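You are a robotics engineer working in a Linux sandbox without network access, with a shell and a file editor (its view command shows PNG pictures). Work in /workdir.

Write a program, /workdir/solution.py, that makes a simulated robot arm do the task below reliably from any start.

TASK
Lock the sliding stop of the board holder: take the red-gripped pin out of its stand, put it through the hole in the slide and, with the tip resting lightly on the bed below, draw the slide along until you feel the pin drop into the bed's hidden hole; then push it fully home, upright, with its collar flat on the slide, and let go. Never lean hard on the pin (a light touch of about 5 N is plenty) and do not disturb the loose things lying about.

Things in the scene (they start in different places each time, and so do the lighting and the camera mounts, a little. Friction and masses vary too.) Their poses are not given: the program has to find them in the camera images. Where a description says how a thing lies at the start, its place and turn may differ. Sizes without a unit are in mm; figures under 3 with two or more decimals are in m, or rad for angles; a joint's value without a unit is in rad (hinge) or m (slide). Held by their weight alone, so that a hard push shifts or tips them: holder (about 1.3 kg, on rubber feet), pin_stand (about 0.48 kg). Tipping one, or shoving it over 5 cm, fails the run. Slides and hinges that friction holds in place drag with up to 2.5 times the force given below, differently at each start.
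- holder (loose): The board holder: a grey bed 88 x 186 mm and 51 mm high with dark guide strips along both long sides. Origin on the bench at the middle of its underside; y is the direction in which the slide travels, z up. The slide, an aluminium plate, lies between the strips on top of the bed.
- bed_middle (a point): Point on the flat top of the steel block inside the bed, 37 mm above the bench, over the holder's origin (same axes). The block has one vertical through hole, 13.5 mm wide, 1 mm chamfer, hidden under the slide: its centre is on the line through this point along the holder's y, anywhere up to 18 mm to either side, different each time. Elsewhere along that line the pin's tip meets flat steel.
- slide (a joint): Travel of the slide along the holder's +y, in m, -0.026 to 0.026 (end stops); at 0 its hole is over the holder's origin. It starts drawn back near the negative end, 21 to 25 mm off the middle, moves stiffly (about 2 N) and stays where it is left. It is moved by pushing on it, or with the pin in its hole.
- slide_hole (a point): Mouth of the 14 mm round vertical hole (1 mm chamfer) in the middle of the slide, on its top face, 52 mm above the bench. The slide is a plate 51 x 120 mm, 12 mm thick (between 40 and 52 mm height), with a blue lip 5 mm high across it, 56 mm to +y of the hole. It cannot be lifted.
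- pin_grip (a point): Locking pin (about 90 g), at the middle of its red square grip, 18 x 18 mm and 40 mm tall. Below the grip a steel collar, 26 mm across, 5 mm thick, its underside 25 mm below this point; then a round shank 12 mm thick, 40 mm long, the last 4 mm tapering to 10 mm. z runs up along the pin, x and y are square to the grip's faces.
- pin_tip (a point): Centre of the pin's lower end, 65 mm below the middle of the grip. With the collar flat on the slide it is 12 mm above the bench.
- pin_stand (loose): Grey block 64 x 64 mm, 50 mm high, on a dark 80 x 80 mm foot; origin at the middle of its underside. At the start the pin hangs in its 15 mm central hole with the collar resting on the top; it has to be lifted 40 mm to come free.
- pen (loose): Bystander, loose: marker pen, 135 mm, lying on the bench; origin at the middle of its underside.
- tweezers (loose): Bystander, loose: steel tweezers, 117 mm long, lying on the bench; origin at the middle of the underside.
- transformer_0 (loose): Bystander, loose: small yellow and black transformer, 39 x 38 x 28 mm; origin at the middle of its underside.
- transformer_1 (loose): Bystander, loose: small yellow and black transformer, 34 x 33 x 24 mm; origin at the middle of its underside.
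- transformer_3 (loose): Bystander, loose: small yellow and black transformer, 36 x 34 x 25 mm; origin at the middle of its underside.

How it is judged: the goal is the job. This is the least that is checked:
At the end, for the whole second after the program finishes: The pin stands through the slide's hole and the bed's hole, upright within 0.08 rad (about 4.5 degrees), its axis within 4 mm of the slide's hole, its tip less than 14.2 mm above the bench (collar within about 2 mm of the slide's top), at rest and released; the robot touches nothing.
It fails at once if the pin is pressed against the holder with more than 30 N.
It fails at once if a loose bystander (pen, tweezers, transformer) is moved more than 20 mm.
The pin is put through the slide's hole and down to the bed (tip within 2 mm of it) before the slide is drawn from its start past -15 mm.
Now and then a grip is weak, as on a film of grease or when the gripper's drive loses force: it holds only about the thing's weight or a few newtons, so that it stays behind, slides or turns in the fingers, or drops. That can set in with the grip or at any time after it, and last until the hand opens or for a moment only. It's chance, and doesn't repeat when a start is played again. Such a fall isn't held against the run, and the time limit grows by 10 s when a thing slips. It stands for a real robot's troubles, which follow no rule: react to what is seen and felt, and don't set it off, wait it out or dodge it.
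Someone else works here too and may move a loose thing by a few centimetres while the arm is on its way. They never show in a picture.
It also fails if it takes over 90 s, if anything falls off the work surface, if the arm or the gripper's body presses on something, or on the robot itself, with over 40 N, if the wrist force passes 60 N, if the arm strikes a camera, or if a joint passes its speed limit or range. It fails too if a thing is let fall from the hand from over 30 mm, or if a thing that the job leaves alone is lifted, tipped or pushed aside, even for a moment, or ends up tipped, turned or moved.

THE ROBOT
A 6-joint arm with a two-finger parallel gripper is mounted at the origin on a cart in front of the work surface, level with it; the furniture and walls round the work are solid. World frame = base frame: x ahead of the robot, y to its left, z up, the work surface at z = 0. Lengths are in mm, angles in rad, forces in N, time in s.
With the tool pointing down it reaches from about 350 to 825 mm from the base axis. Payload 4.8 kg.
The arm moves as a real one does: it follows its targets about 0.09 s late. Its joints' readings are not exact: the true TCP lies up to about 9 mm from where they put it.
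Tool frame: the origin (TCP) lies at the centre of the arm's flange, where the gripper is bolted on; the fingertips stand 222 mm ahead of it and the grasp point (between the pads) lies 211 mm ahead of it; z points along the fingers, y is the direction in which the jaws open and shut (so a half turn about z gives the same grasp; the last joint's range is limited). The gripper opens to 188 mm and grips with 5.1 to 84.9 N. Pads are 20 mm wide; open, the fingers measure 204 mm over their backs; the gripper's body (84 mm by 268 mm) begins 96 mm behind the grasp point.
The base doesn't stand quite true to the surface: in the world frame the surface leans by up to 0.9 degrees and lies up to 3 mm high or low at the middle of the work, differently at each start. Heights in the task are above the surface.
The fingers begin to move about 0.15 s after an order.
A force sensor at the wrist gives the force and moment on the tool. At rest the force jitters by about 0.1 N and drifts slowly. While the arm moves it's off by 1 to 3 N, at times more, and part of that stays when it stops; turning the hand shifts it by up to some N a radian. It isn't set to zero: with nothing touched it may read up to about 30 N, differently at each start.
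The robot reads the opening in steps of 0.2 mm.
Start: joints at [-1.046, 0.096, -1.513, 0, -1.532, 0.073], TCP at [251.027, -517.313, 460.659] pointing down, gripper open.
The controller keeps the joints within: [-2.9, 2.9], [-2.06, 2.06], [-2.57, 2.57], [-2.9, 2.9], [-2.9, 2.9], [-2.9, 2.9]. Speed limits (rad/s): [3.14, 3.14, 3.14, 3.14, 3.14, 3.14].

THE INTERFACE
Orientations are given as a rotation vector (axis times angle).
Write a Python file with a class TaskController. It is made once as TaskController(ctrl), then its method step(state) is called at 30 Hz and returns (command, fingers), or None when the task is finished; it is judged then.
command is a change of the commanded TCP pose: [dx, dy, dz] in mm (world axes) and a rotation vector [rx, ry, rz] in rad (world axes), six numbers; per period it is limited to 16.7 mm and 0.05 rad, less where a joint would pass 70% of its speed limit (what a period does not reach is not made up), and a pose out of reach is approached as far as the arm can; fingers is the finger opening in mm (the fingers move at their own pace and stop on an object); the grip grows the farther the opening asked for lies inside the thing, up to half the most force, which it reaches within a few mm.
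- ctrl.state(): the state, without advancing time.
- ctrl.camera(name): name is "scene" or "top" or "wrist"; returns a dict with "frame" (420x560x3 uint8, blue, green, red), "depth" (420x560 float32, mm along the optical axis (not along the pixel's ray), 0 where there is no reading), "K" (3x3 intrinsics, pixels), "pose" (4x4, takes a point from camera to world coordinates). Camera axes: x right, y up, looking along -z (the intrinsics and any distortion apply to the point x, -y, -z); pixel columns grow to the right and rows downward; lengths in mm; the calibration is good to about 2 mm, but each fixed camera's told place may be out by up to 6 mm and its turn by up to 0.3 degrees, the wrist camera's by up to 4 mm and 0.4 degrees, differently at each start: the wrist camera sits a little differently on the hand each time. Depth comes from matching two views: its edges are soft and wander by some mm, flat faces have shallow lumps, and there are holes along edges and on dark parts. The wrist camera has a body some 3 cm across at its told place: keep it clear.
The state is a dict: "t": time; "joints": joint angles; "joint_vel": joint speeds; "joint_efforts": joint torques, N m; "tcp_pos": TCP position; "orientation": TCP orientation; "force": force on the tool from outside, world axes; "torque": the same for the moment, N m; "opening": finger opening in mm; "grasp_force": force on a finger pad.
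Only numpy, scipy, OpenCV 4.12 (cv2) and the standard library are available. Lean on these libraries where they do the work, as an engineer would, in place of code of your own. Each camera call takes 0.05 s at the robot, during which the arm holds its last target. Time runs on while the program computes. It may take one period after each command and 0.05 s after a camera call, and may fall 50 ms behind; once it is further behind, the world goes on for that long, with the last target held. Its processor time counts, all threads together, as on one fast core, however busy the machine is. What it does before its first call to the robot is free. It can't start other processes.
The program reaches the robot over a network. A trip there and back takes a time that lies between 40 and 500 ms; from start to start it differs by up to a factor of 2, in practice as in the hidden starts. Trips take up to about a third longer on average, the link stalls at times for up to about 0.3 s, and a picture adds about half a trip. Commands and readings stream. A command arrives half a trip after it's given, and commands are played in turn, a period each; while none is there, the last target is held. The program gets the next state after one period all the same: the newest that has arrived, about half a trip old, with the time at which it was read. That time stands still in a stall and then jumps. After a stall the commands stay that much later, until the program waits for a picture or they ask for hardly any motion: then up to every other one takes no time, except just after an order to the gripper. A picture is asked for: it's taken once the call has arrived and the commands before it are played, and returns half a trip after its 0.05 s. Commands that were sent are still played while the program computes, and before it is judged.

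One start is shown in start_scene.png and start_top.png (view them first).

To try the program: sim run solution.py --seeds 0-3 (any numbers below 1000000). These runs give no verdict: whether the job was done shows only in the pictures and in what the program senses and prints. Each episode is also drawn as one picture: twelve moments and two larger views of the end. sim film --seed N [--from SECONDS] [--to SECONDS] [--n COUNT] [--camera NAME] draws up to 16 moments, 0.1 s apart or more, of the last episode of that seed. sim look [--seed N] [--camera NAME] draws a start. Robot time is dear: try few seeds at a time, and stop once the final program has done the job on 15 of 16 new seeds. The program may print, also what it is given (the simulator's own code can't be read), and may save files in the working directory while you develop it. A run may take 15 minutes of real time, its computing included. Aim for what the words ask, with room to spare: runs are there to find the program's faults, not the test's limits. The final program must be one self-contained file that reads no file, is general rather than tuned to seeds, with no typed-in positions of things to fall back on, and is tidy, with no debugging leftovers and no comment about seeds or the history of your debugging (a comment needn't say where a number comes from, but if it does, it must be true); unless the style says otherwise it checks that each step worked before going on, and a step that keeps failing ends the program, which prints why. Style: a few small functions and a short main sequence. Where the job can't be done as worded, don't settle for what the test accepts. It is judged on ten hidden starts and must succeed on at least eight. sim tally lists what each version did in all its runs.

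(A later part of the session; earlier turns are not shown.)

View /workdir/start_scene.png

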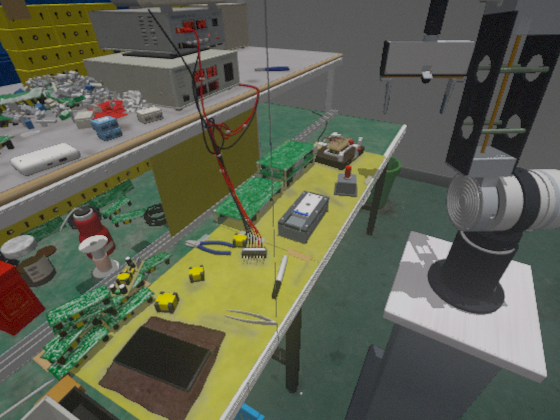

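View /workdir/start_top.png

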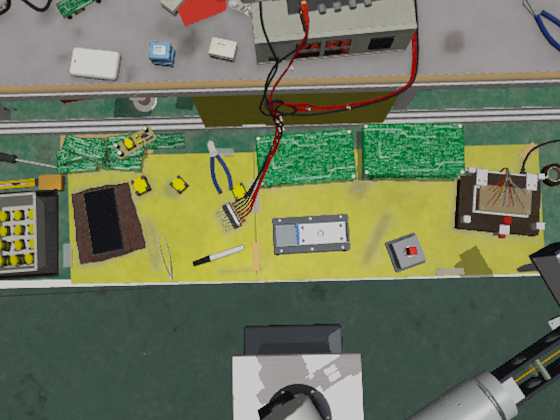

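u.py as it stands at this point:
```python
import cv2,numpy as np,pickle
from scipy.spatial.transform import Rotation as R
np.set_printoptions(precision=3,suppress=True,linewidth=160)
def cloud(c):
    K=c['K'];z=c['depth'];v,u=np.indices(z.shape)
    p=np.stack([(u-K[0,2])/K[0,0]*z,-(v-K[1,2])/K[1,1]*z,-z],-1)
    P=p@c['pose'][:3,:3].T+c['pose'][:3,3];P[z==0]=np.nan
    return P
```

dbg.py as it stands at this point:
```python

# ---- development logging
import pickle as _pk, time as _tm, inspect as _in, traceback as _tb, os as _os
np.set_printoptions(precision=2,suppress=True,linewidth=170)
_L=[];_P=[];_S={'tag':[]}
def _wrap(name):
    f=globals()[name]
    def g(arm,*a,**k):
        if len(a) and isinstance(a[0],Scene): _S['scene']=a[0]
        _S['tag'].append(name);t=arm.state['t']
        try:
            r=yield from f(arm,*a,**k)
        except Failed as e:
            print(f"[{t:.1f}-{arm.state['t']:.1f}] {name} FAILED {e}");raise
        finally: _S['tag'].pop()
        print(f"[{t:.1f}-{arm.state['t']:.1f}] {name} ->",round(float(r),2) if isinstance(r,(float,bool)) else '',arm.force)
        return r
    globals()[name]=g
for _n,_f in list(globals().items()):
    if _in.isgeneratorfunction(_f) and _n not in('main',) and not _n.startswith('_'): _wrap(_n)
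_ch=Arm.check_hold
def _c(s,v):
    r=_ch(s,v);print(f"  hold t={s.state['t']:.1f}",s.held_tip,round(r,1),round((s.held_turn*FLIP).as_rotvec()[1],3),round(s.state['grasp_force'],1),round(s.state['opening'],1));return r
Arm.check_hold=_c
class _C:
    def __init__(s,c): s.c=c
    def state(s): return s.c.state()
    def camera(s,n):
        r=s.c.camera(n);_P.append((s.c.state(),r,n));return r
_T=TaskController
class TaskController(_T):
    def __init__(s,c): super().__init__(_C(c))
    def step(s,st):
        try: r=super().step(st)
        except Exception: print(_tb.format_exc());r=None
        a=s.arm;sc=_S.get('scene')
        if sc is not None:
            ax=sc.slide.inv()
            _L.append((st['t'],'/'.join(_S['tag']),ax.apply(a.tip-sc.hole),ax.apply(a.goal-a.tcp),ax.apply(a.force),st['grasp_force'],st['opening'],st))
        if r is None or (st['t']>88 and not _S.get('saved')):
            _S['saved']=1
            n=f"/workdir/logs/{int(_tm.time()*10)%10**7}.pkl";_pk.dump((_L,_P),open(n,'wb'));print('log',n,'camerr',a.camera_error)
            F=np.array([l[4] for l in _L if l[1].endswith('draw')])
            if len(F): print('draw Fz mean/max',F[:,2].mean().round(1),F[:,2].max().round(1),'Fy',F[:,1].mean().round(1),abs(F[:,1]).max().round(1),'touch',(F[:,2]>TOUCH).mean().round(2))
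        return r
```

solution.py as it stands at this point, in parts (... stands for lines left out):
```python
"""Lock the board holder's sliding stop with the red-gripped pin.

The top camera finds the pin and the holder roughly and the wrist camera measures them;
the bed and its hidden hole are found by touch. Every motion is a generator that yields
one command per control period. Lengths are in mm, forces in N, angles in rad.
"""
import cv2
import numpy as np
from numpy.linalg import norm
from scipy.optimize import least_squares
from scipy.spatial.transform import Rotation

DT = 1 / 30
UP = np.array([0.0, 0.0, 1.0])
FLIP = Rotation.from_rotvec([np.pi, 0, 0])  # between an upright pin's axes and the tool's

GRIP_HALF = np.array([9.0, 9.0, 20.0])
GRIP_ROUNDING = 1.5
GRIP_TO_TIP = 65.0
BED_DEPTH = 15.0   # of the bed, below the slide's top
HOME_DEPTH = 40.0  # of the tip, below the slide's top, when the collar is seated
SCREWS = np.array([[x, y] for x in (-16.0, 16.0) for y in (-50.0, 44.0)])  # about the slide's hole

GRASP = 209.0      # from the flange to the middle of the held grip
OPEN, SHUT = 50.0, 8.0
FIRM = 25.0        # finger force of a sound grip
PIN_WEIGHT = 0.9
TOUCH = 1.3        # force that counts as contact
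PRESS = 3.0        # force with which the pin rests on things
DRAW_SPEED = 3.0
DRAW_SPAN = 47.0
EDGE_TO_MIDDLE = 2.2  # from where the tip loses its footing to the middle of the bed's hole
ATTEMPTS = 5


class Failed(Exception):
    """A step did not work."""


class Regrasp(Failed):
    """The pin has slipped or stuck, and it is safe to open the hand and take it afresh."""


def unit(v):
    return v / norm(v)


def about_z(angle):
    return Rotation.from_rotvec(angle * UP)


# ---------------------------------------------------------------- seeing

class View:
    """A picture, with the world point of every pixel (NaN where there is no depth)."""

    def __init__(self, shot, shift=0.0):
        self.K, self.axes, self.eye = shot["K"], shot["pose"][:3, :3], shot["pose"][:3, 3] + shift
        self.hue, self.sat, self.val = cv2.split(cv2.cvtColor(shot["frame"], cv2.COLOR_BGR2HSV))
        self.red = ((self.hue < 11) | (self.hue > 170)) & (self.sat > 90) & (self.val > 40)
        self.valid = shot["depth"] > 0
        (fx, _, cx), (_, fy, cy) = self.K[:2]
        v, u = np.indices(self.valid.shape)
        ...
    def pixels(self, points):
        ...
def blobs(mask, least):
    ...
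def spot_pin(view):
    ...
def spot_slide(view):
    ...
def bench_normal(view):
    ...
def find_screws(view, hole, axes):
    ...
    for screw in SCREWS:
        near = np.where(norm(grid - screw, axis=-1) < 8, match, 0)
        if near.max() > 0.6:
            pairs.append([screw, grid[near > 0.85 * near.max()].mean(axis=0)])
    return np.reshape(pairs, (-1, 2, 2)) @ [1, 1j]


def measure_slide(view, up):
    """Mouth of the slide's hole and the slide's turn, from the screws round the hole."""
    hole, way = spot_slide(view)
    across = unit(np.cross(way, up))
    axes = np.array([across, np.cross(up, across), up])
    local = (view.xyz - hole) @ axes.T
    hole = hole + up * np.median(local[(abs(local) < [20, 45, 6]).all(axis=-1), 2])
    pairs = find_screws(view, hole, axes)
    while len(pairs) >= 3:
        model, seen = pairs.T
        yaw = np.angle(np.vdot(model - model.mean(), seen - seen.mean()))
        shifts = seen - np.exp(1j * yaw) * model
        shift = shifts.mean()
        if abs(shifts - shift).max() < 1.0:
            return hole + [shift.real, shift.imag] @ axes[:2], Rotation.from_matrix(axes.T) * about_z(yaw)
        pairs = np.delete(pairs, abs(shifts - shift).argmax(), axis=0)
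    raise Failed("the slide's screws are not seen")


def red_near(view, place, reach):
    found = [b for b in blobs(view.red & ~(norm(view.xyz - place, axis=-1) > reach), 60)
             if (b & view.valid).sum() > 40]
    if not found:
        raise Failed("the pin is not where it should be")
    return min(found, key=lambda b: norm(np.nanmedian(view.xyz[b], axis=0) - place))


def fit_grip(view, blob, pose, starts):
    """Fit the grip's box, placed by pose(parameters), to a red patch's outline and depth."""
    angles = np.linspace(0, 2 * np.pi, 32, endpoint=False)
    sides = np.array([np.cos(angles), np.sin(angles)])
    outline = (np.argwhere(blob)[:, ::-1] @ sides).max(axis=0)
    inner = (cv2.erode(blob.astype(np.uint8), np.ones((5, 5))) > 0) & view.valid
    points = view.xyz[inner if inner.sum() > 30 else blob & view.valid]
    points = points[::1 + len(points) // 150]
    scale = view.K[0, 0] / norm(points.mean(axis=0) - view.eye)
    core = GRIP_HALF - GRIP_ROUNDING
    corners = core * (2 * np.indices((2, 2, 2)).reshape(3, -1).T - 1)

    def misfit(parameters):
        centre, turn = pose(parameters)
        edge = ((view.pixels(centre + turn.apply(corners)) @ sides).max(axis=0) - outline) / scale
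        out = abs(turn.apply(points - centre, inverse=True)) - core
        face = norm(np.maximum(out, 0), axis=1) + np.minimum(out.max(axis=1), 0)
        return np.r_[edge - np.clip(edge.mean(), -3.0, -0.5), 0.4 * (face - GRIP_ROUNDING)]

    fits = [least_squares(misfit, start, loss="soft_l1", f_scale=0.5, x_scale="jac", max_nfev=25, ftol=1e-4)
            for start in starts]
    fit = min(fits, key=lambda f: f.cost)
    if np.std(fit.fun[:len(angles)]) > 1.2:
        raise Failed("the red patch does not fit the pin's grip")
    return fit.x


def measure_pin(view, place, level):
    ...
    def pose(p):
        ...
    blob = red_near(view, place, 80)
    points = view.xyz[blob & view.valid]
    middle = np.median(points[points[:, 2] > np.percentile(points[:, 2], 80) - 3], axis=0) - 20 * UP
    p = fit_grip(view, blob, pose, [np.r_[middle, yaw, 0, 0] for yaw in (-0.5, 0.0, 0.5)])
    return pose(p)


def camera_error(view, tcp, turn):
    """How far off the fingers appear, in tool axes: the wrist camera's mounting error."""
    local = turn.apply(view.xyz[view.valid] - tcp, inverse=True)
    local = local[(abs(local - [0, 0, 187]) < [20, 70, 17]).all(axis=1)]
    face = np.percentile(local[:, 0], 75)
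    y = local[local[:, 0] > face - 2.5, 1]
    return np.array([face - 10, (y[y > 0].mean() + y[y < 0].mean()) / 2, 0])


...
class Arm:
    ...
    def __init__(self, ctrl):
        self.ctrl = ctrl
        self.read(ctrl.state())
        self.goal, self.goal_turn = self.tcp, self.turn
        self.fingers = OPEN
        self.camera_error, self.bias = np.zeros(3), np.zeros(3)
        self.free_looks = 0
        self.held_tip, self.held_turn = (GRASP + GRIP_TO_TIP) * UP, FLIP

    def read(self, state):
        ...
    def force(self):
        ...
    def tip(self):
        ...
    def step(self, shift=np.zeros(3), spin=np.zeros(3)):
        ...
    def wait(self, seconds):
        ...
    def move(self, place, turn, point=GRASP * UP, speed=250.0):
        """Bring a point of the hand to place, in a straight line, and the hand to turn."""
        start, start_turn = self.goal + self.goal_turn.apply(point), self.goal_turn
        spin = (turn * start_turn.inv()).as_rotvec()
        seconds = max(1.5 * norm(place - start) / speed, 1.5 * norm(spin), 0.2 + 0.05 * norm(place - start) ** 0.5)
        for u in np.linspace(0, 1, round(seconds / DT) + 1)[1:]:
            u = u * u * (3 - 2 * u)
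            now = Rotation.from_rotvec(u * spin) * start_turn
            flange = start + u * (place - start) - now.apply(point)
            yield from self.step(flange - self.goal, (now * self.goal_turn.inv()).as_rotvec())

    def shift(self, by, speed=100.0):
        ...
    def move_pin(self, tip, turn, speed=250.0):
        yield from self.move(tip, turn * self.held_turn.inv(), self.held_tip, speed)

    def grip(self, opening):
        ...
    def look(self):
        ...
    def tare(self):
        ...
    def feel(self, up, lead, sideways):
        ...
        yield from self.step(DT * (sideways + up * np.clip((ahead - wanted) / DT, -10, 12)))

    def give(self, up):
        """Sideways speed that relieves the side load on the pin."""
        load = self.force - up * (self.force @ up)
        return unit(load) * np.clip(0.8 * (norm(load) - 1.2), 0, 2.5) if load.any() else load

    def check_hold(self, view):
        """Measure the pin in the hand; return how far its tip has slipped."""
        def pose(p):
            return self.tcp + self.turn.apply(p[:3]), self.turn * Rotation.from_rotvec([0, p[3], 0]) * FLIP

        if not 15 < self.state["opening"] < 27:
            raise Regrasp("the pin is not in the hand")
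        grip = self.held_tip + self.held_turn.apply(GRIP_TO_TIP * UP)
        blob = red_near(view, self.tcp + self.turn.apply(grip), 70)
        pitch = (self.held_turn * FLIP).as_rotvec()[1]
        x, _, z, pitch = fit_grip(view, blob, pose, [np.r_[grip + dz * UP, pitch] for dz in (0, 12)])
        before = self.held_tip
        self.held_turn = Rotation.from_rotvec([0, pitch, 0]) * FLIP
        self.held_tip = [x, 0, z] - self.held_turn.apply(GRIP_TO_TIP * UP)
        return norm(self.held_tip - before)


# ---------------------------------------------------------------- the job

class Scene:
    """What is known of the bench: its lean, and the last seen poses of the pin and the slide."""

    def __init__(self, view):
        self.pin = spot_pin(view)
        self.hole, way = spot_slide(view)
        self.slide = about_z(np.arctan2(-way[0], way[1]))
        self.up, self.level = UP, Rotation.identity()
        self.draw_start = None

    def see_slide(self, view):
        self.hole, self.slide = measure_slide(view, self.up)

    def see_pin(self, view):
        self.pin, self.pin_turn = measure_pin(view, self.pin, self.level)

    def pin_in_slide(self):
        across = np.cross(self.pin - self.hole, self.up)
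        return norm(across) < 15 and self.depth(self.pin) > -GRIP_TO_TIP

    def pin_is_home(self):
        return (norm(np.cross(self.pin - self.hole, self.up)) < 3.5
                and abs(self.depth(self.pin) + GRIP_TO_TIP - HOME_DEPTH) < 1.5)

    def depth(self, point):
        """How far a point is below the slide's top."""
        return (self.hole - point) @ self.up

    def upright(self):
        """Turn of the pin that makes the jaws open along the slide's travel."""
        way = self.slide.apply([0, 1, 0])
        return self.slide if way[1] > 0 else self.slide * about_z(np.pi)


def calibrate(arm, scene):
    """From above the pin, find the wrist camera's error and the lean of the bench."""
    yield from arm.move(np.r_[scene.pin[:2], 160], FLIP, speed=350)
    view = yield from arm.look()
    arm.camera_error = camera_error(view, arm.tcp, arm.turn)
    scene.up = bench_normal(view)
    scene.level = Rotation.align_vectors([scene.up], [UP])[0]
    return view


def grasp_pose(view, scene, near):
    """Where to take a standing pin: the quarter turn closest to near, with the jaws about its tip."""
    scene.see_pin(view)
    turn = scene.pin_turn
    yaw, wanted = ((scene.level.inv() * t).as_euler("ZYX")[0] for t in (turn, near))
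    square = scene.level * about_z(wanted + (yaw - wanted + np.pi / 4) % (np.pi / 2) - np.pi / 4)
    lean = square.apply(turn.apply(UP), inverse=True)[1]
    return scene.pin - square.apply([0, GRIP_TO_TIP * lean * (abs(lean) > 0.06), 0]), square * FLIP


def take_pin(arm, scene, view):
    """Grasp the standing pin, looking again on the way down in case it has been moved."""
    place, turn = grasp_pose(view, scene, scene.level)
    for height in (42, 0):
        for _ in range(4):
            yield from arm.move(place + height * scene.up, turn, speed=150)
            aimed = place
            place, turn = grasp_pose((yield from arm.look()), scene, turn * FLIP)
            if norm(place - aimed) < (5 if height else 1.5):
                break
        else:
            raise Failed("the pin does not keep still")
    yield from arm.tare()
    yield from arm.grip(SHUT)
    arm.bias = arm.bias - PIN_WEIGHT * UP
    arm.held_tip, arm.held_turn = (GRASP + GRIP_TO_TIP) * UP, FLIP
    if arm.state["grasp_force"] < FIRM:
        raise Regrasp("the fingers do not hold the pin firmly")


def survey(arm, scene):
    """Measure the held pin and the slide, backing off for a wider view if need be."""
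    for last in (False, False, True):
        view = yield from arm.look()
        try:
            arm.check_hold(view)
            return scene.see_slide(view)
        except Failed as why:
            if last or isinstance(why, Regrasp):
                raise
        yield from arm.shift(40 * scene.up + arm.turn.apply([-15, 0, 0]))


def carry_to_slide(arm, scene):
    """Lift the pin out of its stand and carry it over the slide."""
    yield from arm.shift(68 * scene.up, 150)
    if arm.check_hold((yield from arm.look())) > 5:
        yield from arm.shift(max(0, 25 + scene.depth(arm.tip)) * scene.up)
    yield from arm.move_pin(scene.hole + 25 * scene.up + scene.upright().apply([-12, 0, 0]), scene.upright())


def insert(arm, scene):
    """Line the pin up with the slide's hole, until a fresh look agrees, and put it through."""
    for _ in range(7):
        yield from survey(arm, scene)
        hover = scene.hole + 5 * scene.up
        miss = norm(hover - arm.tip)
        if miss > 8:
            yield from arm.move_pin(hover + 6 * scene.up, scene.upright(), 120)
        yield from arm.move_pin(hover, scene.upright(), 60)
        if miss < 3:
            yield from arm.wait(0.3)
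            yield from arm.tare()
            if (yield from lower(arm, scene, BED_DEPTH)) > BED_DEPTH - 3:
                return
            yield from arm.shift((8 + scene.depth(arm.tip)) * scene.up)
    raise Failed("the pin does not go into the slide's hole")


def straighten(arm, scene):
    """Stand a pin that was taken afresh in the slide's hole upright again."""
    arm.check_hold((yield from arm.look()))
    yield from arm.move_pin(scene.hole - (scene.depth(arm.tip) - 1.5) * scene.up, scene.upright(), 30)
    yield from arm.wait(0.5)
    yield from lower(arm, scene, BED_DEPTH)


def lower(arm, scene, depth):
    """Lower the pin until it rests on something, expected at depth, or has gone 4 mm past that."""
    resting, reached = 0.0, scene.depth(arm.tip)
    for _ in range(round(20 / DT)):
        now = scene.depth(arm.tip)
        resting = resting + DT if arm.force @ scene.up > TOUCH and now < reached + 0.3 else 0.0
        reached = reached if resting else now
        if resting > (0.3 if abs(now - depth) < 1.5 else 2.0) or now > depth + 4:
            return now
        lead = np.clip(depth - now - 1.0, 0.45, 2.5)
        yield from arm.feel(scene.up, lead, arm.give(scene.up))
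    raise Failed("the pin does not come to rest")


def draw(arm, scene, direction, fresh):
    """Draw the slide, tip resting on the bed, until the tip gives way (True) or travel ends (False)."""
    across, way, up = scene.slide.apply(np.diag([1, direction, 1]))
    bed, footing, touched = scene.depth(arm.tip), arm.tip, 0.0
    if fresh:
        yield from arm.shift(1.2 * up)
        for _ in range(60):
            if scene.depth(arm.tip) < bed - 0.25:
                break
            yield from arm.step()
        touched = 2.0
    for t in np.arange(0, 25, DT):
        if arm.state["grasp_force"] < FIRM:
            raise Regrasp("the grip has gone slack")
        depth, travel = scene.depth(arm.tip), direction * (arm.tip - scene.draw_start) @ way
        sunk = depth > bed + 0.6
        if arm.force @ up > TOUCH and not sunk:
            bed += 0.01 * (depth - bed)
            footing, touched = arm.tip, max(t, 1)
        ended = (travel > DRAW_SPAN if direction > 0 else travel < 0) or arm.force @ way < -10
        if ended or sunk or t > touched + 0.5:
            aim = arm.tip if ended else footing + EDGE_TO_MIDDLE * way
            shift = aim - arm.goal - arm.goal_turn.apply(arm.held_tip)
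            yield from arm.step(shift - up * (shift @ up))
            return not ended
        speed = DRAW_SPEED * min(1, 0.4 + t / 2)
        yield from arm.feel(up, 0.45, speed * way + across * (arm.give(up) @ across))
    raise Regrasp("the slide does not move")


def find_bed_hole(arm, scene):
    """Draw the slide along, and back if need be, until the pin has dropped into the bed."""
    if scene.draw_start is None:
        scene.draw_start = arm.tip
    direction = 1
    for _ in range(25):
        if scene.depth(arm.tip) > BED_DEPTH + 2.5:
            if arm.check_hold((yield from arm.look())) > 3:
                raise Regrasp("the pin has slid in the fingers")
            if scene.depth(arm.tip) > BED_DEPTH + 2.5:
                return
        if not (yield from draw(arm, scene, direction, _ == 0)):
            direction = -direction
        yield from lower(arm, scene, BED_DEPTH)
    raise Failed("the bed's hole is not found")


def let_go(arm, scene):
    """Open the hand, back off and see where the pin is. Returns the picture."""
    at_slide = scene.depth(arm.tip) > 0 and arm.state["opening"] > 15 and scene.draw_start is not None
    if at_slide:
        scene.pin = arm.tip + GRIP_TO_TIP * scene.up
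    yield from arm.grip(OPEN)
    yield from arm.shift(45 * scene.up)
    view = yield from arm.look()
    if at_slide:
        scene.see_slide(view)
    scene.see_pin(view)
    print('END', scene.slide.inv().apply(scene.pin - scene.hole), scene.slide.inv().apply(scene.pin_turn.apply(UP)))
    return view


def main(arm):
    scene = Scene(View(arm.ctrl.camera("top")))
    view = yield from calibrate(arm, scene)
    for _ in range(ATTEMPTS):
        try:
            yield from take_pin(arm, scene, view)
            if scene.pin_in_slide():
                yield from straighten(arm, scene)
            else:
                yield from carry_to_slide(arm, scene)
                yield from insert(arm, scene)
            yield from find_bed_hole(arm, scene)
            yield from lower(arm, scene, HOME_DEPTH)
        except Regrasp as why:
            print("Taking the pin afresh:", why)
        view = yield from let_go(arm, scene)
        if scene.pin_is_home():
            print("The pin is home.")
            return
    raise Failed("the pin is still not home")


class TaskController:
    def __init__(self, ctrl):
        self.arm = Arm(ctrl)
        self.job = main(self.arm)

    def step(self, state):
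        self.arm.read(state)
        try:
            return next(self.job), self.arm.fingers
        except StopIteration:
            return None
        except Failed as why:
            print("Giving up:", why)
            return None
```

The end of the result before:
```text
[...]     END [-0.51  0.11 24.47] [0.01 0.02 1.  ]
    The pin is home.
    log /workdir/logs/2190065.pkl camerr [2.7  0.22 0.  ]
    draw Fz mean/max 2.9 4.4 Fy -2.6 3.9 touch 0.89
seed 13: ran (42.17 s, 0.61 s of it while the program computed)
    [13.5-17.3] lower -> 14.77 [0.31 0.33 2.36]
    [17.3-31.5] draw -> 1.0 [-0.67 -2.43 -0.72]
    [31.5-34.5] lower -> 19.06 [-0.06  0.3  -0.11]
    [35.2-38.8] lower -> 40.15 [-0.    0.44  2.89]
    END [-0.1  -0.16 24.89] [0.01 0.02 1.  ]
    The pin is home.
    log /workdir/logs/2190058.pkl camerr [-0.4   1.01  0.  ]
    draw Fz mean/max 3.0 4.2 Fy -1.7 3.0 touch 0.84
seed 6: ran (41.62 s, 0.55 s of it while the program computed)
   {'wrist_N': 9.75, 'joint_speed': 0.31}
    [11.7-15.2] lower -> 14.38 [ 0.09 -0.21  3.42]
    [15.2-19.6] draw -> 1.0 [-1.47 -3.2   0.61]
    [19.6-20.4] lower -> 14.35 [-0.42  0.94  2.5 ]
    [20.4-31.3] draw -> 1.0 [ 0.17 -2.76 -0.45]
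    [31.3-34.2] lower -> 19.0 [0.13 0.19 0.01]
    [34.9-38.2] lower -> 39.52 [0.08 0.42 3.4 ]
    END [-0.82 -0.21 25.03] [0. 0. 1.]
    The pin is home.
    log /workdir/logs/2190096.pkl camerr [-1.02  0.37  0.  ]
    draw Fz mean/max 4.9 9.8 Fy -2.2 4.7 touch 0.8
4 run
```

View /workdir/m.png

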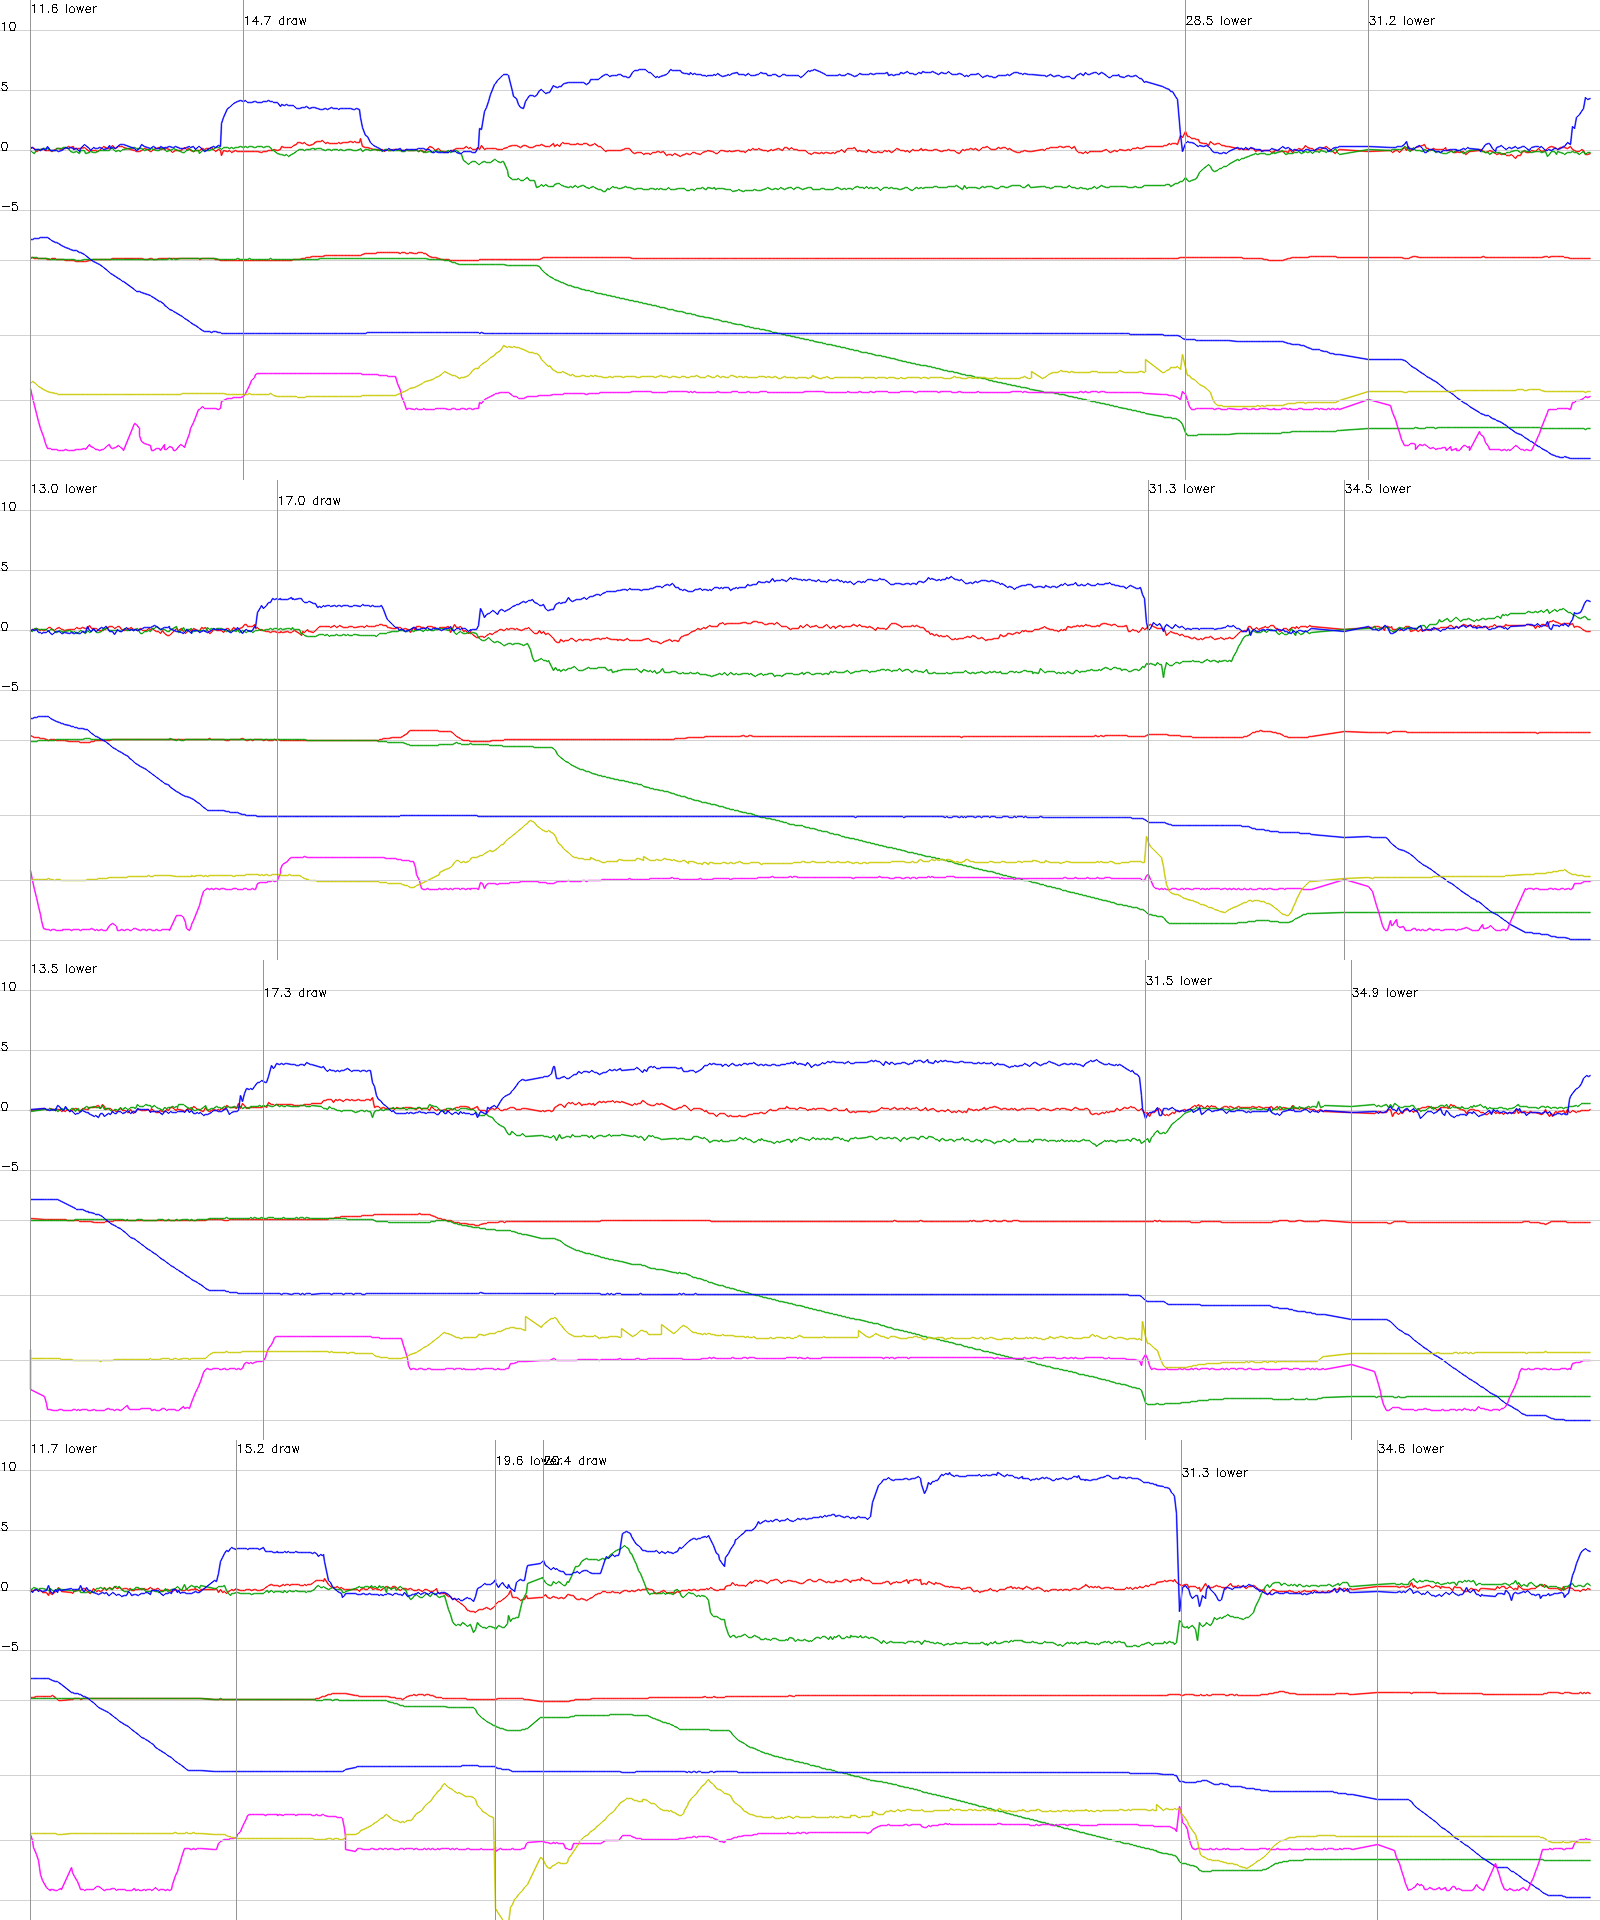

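```bash
cd /workdir; python3 - <<'E'
s=open('solution.py').read()
def sub(a,b,new):
    global s
    i=s.index(a);j=s.index(b,i);s=s[:i]+new+s[j:]
def rep(a,b):
    global s
    assert a in s,a
    s=s.replace(a,b)
sub("GRASP = 209.0","class Failed",'''PIN_WEIGHT = 0.9
EDGE_TO_MIDDLE = 2.2  # from where the tip loses its footing to the middle of the bed's hole
DRAW_SPAN = 47.0   # longest travel of the slide from its start

GRASP = 209.0      # from the flange to the middle of the held grip
FINGERTIP = 222.0
OPEN, NARROW, LOOSE, SHUT = 50.0, 32.0, 24.0, 8.0
FIRM = 25.0        # finger force of a sound grip
TOUCH = 1.3        # force that counts as contact
PRESS = 3.0        # force aimed at when resting on something
DRAW_SPEED = 3.0
ATTEMPTS = 6


''')
rep("SCREWS = np.array([[x, y] for x in (-16.0, 16.0) for y in (-50.0, 44.0)])  # about the slide's hole\n\n","SCREWS = np.array([[x, y] for x in (-16.0, 16.0) for y in (-50.0, 44.0)])  # about the slide's hole\n")
rep('''    return Rotation.from_rotvec(angle * UP)
''','''    return Rotation.from_rotvec(angle * UP)


def pitched(angle):
    """Turn, in tool axes, of a pin that is pitched between the jaws; 0 is along the fingers."""
    return Rotation.from_rotvec([0, angle, 0]) * FLIP


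def heading(vector):
    return np.arctan2(vector[1], vector[0])


def wrap(angle, period=2 * np.pi):
    return (angle + period / 2) % period - period / 2
''')
rep('''def measure_slide(view, up):
    """Mouth of the slide's hole and the slide's turn, from the screws round the hole."""
    hole, way = spot_slide(view)
''','''def measure_slide(view, up, hole, way):
    """Mouth of the slide's hole and the slide's turn, refined from the screws round the hole."""
''')
rep('''    hole = hole + up * np.median(local[(abs(local) < [20, 45, 6]).all(axis=-1), 2])
''','''    top = local[(abs(local) < [20, 45, 6]).all(axis=-1), 2]
    if len(top) < 300:
        raise Failed("the slide is not seen")
    hole = hole + up * np.median(top)
''')
sub("def red_near(","def fit_grip",'''def red_patches(view, place, reach):
    """The red patches within reach of place, nearest first."""
    found = [b for b in blobs(view.red & ~(norm(view.xyz - place, axis=-1) > reach), 60)
             if (b & view.valid).sum() > 40]
    return sorted(found, key=lambda b: norm(np.nanmedian(view.xyz[b], axis=0) - place))


''')
rep('''outline and depth."""''','''outline and depth.

    Returns the parameters, or None if the patch has not the shape of the grip.
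    """''')
sub("    if np.std(fit.fun","def camera_error",'''    return fit.x if norm(fit.fun[:len(angles)]) / np.sqrt(len(angles)) < 1.0 else None


def measure_pin(view, place):
    """Middle of the grip and turn of the free pin, standing or lying, looked for from place outward."""
    for blob in red_patches(view, place, 350)[:4]:
        points = view.xyz[blob & view.valid]
        top = np.median(points[points[:, 2] > np.percentile(points[:, 2], 80) - 3], axis=0)
        along = np.linalg.svd(points[:, :2] - points[:, :2].mean(axis=0), full_matrices=False)[2][0]
        lying = Rotation.align_vectors([np.r_[along, 0]], [UP])[0]
        starts = [np.r_[top - 20 * UP, yaw * UP] for yaw in (-0.5, 0.0, 0.5)]
        starts += [np.r_[top - 9 * UP, (lying * about_z(roll)).as_rotvec()] for roll in (-0.5, 0.0, 0.5)]
        p = fit_grip(view, blob, lambda p: (p[:3], Rotation.from_rotvec(p[3:])), starts)
        if p is not None:
            turn = Rotation.from_rotvec(p[3:])
            local = turn.apply(view.xyz[view.valid] - p[:3], inverse=True)
            on_axis = local[(norm(local[:, :2], axis=1) < 8) & (abs(abs(local[:, 2]) - 45) < 18), 2]
            shank_above = np.sign(on_axis).sum() > 20
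            return p[:3], turn * FLIP if shank_above else turn
    raise Failed("the pin is not seen")


''')
rep('''        self.held_tip, self.held_turn = (GRASP + GRIP_TO_TIP) * UP, FLIP

''','''        self.hold(GRASP * UP, 0.0)

    def hold(self, grip, pitch):
        """Note where the middle of the pin's grip is, in tool axes, and how it is pitched."""
        self.held_grip, self.held_pitch = np.array(grip), pitch
        self.held_tip = grip - pitched(pitch).apply(GRIP_TO_TIP * UP)

''')
sub("    @property\n    def tip","    def step",'''    def at(self, point):
        """Where a point given in tool axes is."""
        return self.tcp + self.turn.apply(point)

    @property
    def tip(self):
        return self.at(self.held_tip)

''')
rep("1.5 * norm(spin),","1.2 * norm(spin),")
rep("turn * self.held_turn.inv(), self.held_tip, speed)",'''turn * pitched(self.held_pitch).inv(), self.held_tip, speed)

    def swing(self, place, start, end):
        """Move the downward hand to place while it yaws from start to end, however far that is."""
        halfway = (place + self.goal + self.goal_turn.apply(GRASP * UP)) / 2
        yield from self.move(halfway, about_z((start + end) / 2) * FLIP)
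        yield from self.move(place, about_z(end) * FLIP)''')
sub("    def check_hold","# -------",'''    def holds(self):
        return 15 < self.state["opening"] < 27 and self.fingers == SHUT

    def check_hold(self, view):
        """Measure the pin in the hand; return how far its tip has slipped."""
        if not self.holds():
            raise Regrasp("the pin is not in the hand")
        before = self.held_tip
        starts = [np.r_[self.held_grip + slid * UP, pitch] for slid, pitch in
                  ((0, self.held_pitch), (12, self.held_pitch), (0, self.held_pitch / 2))]
        for blob in red_patches(view, self.at(self.held_grip), 60):
            p = fit_grip(view, blob, lambda p: (self.at(p[:3]), self.turn * pitched(p[3])), starts)
            if p is not None:
                self.hold(p[:3] * [1, 0, 1], p[3])
                return norm(self.held_tip - before)
        raise Failed("the pin is not made out between the fingers")


''')
sub("class Scene:","class TaskController",'''class Scene:
    """What is known of the bench: its lean, and the last seen poses of the pin and the slide."""

    def __init__(self, view):
        self.pin, self.pin_turn = spot_pin(view), Rotation.identity()
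        self.hole, way = spot_slide(view)
        self.slide = about_z(heading(way) - np.pi / 2)
        self.up, self.level = UP, Rotation.identity()
        self.draw_start = None

    def see_pin(self, view):
        self.pin, self.pin_turn = measure_pin(view, self.pin)

    def see_slide(self, view):
        try:
            self.hole, self.slide = measure_slide(view, self.up, *spot_slide(view))
        except Failed:  # the fingers may hide the lip
            self.hole, self.slide = measure_slide(view, self.up, self.hole, self.slide.apply([0, 1, 0]))

    def depth(self, point):
        """How far a point is below the slide's top."""
        return (self.hole - point) @ self.up

    def upright(self):
        """Turn of the pin with which the jaws open along the slide's travel, where they hold it best."""
        return self.slide if self.slide.apply([0, 1, 0])[1] > 0 else self.slide * about_z(np.pi)

    def pin_lean(self):
        return np.arccos(np.clip(self.pin_turn.apply(UP) @ self.up, -1, 1))

    def pin_off_hole(self):
        return norm(np.cross(self.pin - self.hole, self.up))

    def pin_in_slide(self):
        return self.pin_off_hole() < 15 and self.depth(self.pin) + GRIP_TO_TIP > 5

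    def pin_is_home(self):
        short = HOME_DEPTH - self.depth(self.pin) - GRIP_TO_TIP
        return abs(short) < 1.5 and self.pin_off_hole() < 3.5 and self.pin_lean() < 0.08


def calibrate(arm, scene):
    """From above the pin, find the wrist camera's error, the lean of the bench and the pin."""
    yield from arm.move(np.r_[scene.pin[:2], 160], FLIP, speed=350)
    view = yield from arm.look()
    arm.camera_error = camera_error(view, arm.tcp, arm.turn)
    scene.up = bench_normal(view)
    scene.level = Rotation.align_vectors([scene.up], [UP])[0]
    yield from find_pin(arm, scene)


def find_pin(arm, scene):
    """Look for the free pin from here, then from higher up; and at the slide, if the pin is on it."""
    vantages = [(scene.pin + scene.hole) / 2, scene.pin, scene.hole]
    while True:
        view = yield from arm.look()
        try:
            scene.see_pin(view)
            if scene.pin_off_hole() < 60 and scene.pin_lean() < 0.35:
                scene.see_slide(view)
            return
        except Failed:
            if not vantages:
                raise
        yield from arm.move(np.r_[vantages.pop(0)[:2] - [40, 0], 190], FLIP)


def lower(arm, scene, point, depth, doubt=1.0):
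    """Lower a point of the hand until it rests, as expected at depth, or is well past; return its depth."""
    resting, reached = 0.0, scene.depth(arm.at(point))
    for _ in range(round(20 / DT)):
        now = scene.depth(arm.at(point))
        resting = resting + DT if arm.force @ scene.up > TOUCH and now < reached + 0.3 else 0.0
        reached = reached if resting else now
        if resting > (0.3 if abs(now - depth) < doubt + 0.5 else 2.0) or now > depth + doubt + 3:
            return now
        lead = np.clip(depth - now - doubt, 0.45 * doubt, 2.5)
        yield from arm.feel(scene.up, lead, arm.give(scene.up))
    raise Failed("the hand does not come to rest")


def close_on_pin(arm):
    yield from arm.grip(SHUT)
    if arm.state["grasp_force"] < FIRM or not arm.holds():
        raise Regrasp("the fingers do not hold the pin firmly")


def grasp_pose(scene, near):
    """Place and yaw for taking the standing pin: square to it, closest to the yaw near, jaws about its tip."""
    yaw = near + wrap(heading(scene.pin_turn.apply([1, 0, 0])) - near, np.pi / 2)
    jaws = (scene.level * about_z(yaw)).apply([0, 1, 0])
    lean = scene.pin_turn.apply(UP) @ jaws
    return scene.pin - jaws * GRIP_TO_TIP * lean * (abs(lean) > 0.06), yaw


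def take_pin(arm, scene):
    """Grasp the standing pin, looking again on the way down in case it has been moved."""
    place, yaw = grasp_pose(scene, 0.0)
    for height, tolerance in ((42, 5.0), (0, 1.5)):
        for _ in range(4):
            aimed = place
            yield from arm.move(place + height * scene.up, scene.level * about_z(yaw) * FLIP, speed=150)
            scene.see_pin((yield from arm.look()))
            place, yaw = grasp_pose(scene, yaw)
            if norm(place - aimed) < tolerance:
                break
            if norm(place - aimed) > 10 and not height:
                raise Regrasp("the pin has been moved")
        else:
            raise Regrasp("the pin does not keep still")
    yield from arm.tare()
    arm.bias = arm.bias - PIN_WEIGHT * UP
    arm.hold(GRASP * UP, 0.0)
    yield from close_on_pin(arm)


def survey(arm, scene):
    """Measure the held pin and the slide, backing off for a wider view if need be."""
    for last in (False, False, True):
        view = yield from arm.look()
        try:
            arm.check_hold(view)
            scene.see_slide(view)
            return
        except Failed as why:
            if last or isinstance(why, Regrasp):
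                raise
        yield from arm.shift(40 * scene.up + arm.turn.apply([-15, 0, 0]))


def carry_to_slide(arm, scene):
    """Lift the pin out of its stand and carry it over the slide."""
    yield from arm.shift(68 * scene.up, 150)
    arm.check_hold((yield from arm.look()))
    if scene.depth(arm.tip) > -20:
        yield from arm.shift((25 + scene.depth(arm.tip)) * scene.up)
    yield from arm.move_pin(scene.hole + scene.upright().apply([-12, 0, 25]), scene.upright())


def insert(arm, scene, twist=0.0):
    """Line the pin up with the slide's hole until a fresh look agrees, and lower it to the bed."""
    for _ in range(7):
        yield from survey(arm, scene)
        hover, turn = scene.hole + 5 * scene.up, scene.upright() * about_z(twist)
        miss = norm(hover - arm.tip)
        if miss > 8:
            yield from arm.move_pin(hover + 6 * scene.up, turn, 120)
        yield from arm.move_pin(hover, turn, 60)
        if miss < 3:
            yield from arm.wait(0.3)
            yield from arm.tare()
            if (yield from lower(arm, scene, arm.held_tip, BED_DEPTH)) > BED_DEPTH - 3:
                return
            yield from arm.shift((8 + scene.depth(arm.tip)) * scene.up)
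    raise Failed("the pin does not go into the slide's hole")


def straighten(arm, scene):
    """Set a pin that was taken afresh in the slide's hole upright again, tip on the bed."""
    arm.check_hold((yield from arm.look()))
    yield from arm.move_pin(scene.hole - (scene.depth(arm.tip) - 1.5) * scene.up, scene.upright(), 30)
    yield from arm.wait(0.5)
    yield from lower(arm, scene, arm.held_tip, BED_DEPTH)


def ease_off(arm, scene):
    """Just unload the tip. That takes up the shoulder's friction, which would else bear on it in drawing."""
    bed = scene.depth(arm.tip)
    yield from arm.shift(1.2 * scene.up)
    for _ in range(round(2 / DT)):
        if scene.depth(arm.tip) < bed - 0.25:
            return
        yield from arm.step()


def draw(arm, scene, direction, bed):
    """Draw the slide, tip resting on the bed, until the tip gives way (True) or the travel ends (False)."""
    across, way, up = scene.slide.apply(np.diag([1, direction, 1]))
    footing, touched = arm.tip, 1.0 if arm.force @ up > TOUCH else 2.0
    for t in np.arange(0, 25, DT):
        if arm.state["grasp_force"] < FIRM:
            raise Regrasp("the grip has gone slack")
        depth, travel = scene.depth(arm.tip), direction * (arm.tip - scene.draw_start) @ way
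        sunk = depth > bed + 0.6
        if arm.force @ up > TOUCH and not sunk:
            bed += 0.01 * (depth - bed)
            footing, touched = arm.tip, max(t, 1.0)
        ended = (travel > DRAW_SPAN if direction > 0 else travel < 0) or arm.force @ way < -10
        if ended or sunk or t > touched + 0.5:
            aim = arm.tip if ended else footing + EDGE_TO_MIDDLE * way
            shift = aim - arm.goal - arm.goal_turn.apply(arm.held_tip)
            yield from arm.step(shift - up * (shift @ up))
            return not ended
        speed = DRAW_SPEED * min(1, 0.4 + t / 2)
        yield from arm.feel(up, 0.45, speed * way + across * (arm.give(up) @ across))
    raise Regrasp("the slide does not move")


def find_bed_hole(arm, scene):
    """Draw the slide along, and back if need be, until the pin has dropped into the bed."""
    if scene.draw_start is None:
        scene.draw_start = arm.tip
    direction = 1
    for stretch in range(25):
        if scene.depth(arm.tip) > BED_DEPTH + 2.5:
            if arm.check_hold((yield from arm.look())) > 3:
                raise Regrasp("the pin has slid in the fingers")
            if scene.depth(arm.tip) > BED_DEPTH + 2.5:
                return
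        bed = scene.depth(arm.tip)
        if stretch == 0:
            yield from ease_off(arm, scene)
        if not (yield from draw(arm, scene, direction, bed)):
            direction = -direction
        yield from lower(arm, scene, arm.held_tip, BED_DEPTH)
    raise Failed("the bed's hole is not found")


def let_go(arm, scene):
    """Open the hand and back off to where the pin can be seen."""
    if arm.holds():
        scene.pin = arm.at(arm.held_grip)
    yield from arm.grip(NARROW)
    yield from arm.shift(55 * scene.up)
    arm.fingers = OPEN
    place = arm.goal + arm.goal_turn.apply(GRASP * UP)
    yaw = arm.state["joints"][0] - arm.state["joints"][5]
    if abs(arm.held_pitch) > 0.35:
        yield from arm.swing(np.r_[place[:2], max(place[2], 150)], yaw, 0.0)


# ---------------------------------------------------------------- a pin that has fallen over

def pinch_pose(arm, scene, view):
    """Place and yaw from which the fingers reach down either side of the lying grip most freely."""
    axis, base = scene.pin_turn.apply(UP), heading(scene.pin)
    square = base + wrap(heading(axis) - base)
    points = view.xyz[(abs(view.z - scene.pin[2] - 40) < 35) & ~view.red]
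    points = points[norm(points[:, :2] - scene.pin[:2], axis=1) < 45]
    options = []
    for along, aside, skew in product((0, -4, 6), (0, -3, 3), (0, -0.25, 0.25)):
        yaw = np.clip(square + skew, base - 2.65, base + 2.85)
        place = scene.pin + about_z(square).apply([along, aside, 0])
        local = abs(about_z(-yaw).apply(points - place))
        blocking = (local[:, 0] < 12) & (abs(local[:, 1] - NARROW / 2 - 5) < 7)
        options.append((blocking.sum() + abs(along) + abs(aside) + 40 * abs(skew), place, yaw, blocking.sum()))
    _, place, yaw, blocked = min(options, key=lambda option: option[0])
    return place, yaw, 65 if blocked > 15 else 12


def pinch(arm, scene, point, floor):
    """Lower a point of the open fingers onto what the pin lies on, back off a little and close."""
    yield from arm.wait(0.6)
    yield from arm.tare()
    if (yield from lower(arm, scene, point, floor, doubt=3.5)) < floor - 12:
        raise Regrasp("there is no room for the fingers beside the pin")
    yield from arm.shift(2.5 * scene.up)
    yield from close_on_pin(arm)


def pick_up(arm, scene):
    """Take the lying pin from above, its grip's end toward the camera, and bring it over the slide."""
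    if scene.pin_lean() > 2.6:
        raise Failed("the pin stands on its head")
    arm.fingers, yaw = NARROW, arm.state["joints"][0] - arm.state["joints"][5]
    for _ in range(3):
        seen = scene.pin
        view = yield from arm.look()
        scene.see_pin(view)
        start, (place, yaw, height) = yaw, pinch_pose(arm, scene, view)
        above = np.r_[place[:2], max(place[2] + 100, 125)]
        if norm(scene.pin - seen) < 4 and norm(above - arm.at(GRASP * UP)) < 15 and abs(yaw - start) < 0.6:
            break
        yield from arm.swing(above, start, yaw)
    turn = scene.level * about_z(yaw) * FLIP
    yield from arm.move(place + 70 * scene.up, turn, FINGERTIP * UP)
    yield from arm.move(place + height * scene.up, turn, FINGERTIP * UP, 100)
    arm.hold((FINGERTIP - 8) * UP, -scene.pin_lean())
    yield from pinch(arm, scene, FINGERTIP * UP, scene.depth(scene.pin) + 11)
    yield from arm.shift((60 + scene.depth(scene.pin)) * scene.up, 150)
    yield from arm.swing(scene.hole + scene.upright().apply([0, -36, 70]), yaw,
                         heading(scene.upright().apply([0, -1, 0])))


def stand_in_slide(arm, scene):
    """Lay the pinched pin on the slide, take it again at half a right angle and stand it in the hole."""
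    yield from survey(arm, scene)
    twist = -np.pi / 2
    if arm.held_pitch < -0.9:
        lying = scene.upright() * about_z(twist) * FLIP * pitched(-np.pi / 2)
        rest = scene.hole + scene.upright().apply([0, -36, 13])
        yield from arm.move(rest + 7 * scene.up, lying * pitched(arm.held_pitch).inv(), arm.held_grip, 100)
        yield from arm.wait(0.5)
        yield from arm.tare()
        yield from lower(arm, scene, arm.held_grip, -13, doubt=2.0)
        yield from arm.grip(LOOSE)
        arm.hold([2, 0, FINGERTIP - 6], -np.pi / 4)
        yield from arm.shift(8 * scene.up)
        yield from arm.move(rest + 6 * scene.up, lying * pitched(-np.pi / 4).inv(), arm.held_grip)
        yield from pinch(arm, scene, [10, 0, FINGERTIP], 0)
        yield from arm.shift(25 * scene.up)
    yield from arm.move_pin(scene.hole + 25 * scene.up, scene.upright() * about_z(twist))
    yield from insert(arm, scene, twist)


# ---------------------------------------------------------------- the main sequence

def lock(arm, scene):
    yield from take_pin(arm, scene)
    if scene.pin_in_slide():
        yield from straighten(arm, scene)
    else:
        yield from carry_to_slide(arm, scene)
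        yield from insert(arm, scene)
    yield from find_bed_hole(arm, scene)
    yield from lower(arm, scene, arm.held_tip, HOME_DEPTH)


def main(arm):
    scene = Scene(View(arm.ctrl.camera("top")))
    yield from calibrate(arm, scene)
    for _ in range(ATTEMPTS):
        try:
            if scene.pin_lean() < 0.35:
                yield from lock(arm, scene)
            else:
                yield from pick_up(arm, scene)
                yield from stand_in_slide(arm, scene)
        except Regrasp as why:
            print("Taking the pin afresh:", why)
        yield from let_go(arm, scene)
        yield from find_pin(arm, scene)
        if scene.pin_is_home():
            print("The pin is home.")
            return
    raise Failed("the pin is still not home")


''')
rep("import cv2\n","from itertools import product\n\nimport cv2\n")
rep("# ---------------------------------------------------------------- the job","# ---------------------------------------------------------------- the steps of the job")
open('solution.py','w').write(s)
s=open('dbg.py').read()
rep("round((s.held_turn*FLIP).as_rotvec()[1],3)","round(s.held_pitch,3)")
rep("class _C:",'''_sp=Scene.see_pin
def _s(s,v):
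    _sp(s,v);print("  pin",s.pin,'rel',s.slide.inv().apply(s.pin-s.hole),'axis',s.pin_turn.apply(UP))
Scene.see_pin=_s
class _C:''')
open('dbg.py','w').write(s)
E
cat > t_drop.py <<'E'

_carry=carry_to_slide;_done=[]
def carry_to_slide(arm, scene):
    p0=arm.goal.copy();D=norm((scene.hole-scene.pin)[:2])
    for c in _carry(arm,scene):
        if not _done and norm((arm.goal-p0)[:2])>FRAC*D: _done.append(arm.state['t']);print('TEST DROP')
        if len(_done)==1:
            arm.fingers=24
            if arm.state['t']>_done[0]+.4: _done.append(0);arm.fingers=SHUT
        yield c
    arm.fingers=SHUT
    yield from arm.wait(.3)
E
cat > a10.py <<'E'
from u import *
import solution as S,glob,time
# offline check of the general pin fit: lying pins, standing pins, and the red knob
for f in ['2187224','2187256','2187255','2187249','2184935']:
    L,P=pickle.load(open(f'logs/{f}.pkl','rb'))
    for i in (1,2,-1):
        v=S.View(P[i][1]);t=time.time()
        for place in ([450,-150,50],[450,-500,80]):
            try: c,r=S.measure_pin(v,np.array(place));print(f,i,c,r.apply(S.UP),round(time.time()-t,2))
            except S.Failed as e: print(f,i,e)
E
python3 a10.py
```

```text
2187224 1 [500.84    8.638  77.231] [-0.021 -0.005  1.   ] 0.11
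2187224 1 the pin is not seen
2187224 2 [502.042   8.844  77.707] [-0.009 -0.011  1.   ] 0.11
2187224 2 the pin is not seen
2187224 -1 [ 469.599 -137.8     11.188] [-0.467 -0.879 -0.094] 0.09
2187224 -1 the pin is not seen
2187256 1 [485.492 -17.937  81.257] [ 0.007 -0.006  1.   ] 0.12
2187256 1 the pin is not seen
2187256 2 [485.678 -18.076  81.323] [0.002 0.001 1.   ] 0.11
2187256 2 the pin is not seen
2187256 -1 [ 547.564 -125.217   19.135] [ 0.597 -0.799 -0.075] 0.13
2187256 -1 the pin is not seen
2187255 1 [ 465.865 -208.173   83.239] [0.009 0.021 1.   ] 0.1
2187255 1 [ 465.865 -208.173   83.239] [0.009 0.021 1.   ] 0.19
2187255 2 [ 466.049 -207.718   83.65 ] [0.002 0.003 1.   ] 0.12
2187255 2 [ 466.049 -207.718   83.65 ] [0.002 0.003 1.   ] 0.24
2187255 -1 the pin is not seen
2187255 -1 the pin is not seen
2187249 1 [457.876 -17.431  75.389] [ 0.031 -0.001  1.   ] 0.1
2187249 1 the pin is not seen
2187249 2 [457.825 -17.588  75.731] [0.004 0.002 1.   ] 0.12
2187249 2 the pin is not seen
2187249 -1 [525.864 -80.091  11.338] [ 0.987 -0.138 -0.082] 0.13
2187249 -1 the pin is not seen
2184935 1 [501.039   8.604  77.409] [-0.036 -0.004  0.999] 0.13
2184935 1 the pin is not seen
2184935 2 [501.988   9.     77.777] [-0.023 -0.011  1.   ] 0.1
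2184935 2 the pin is not seen
2184935 -1 the pin is not seen
2184935 -1 the pin is not seen
```

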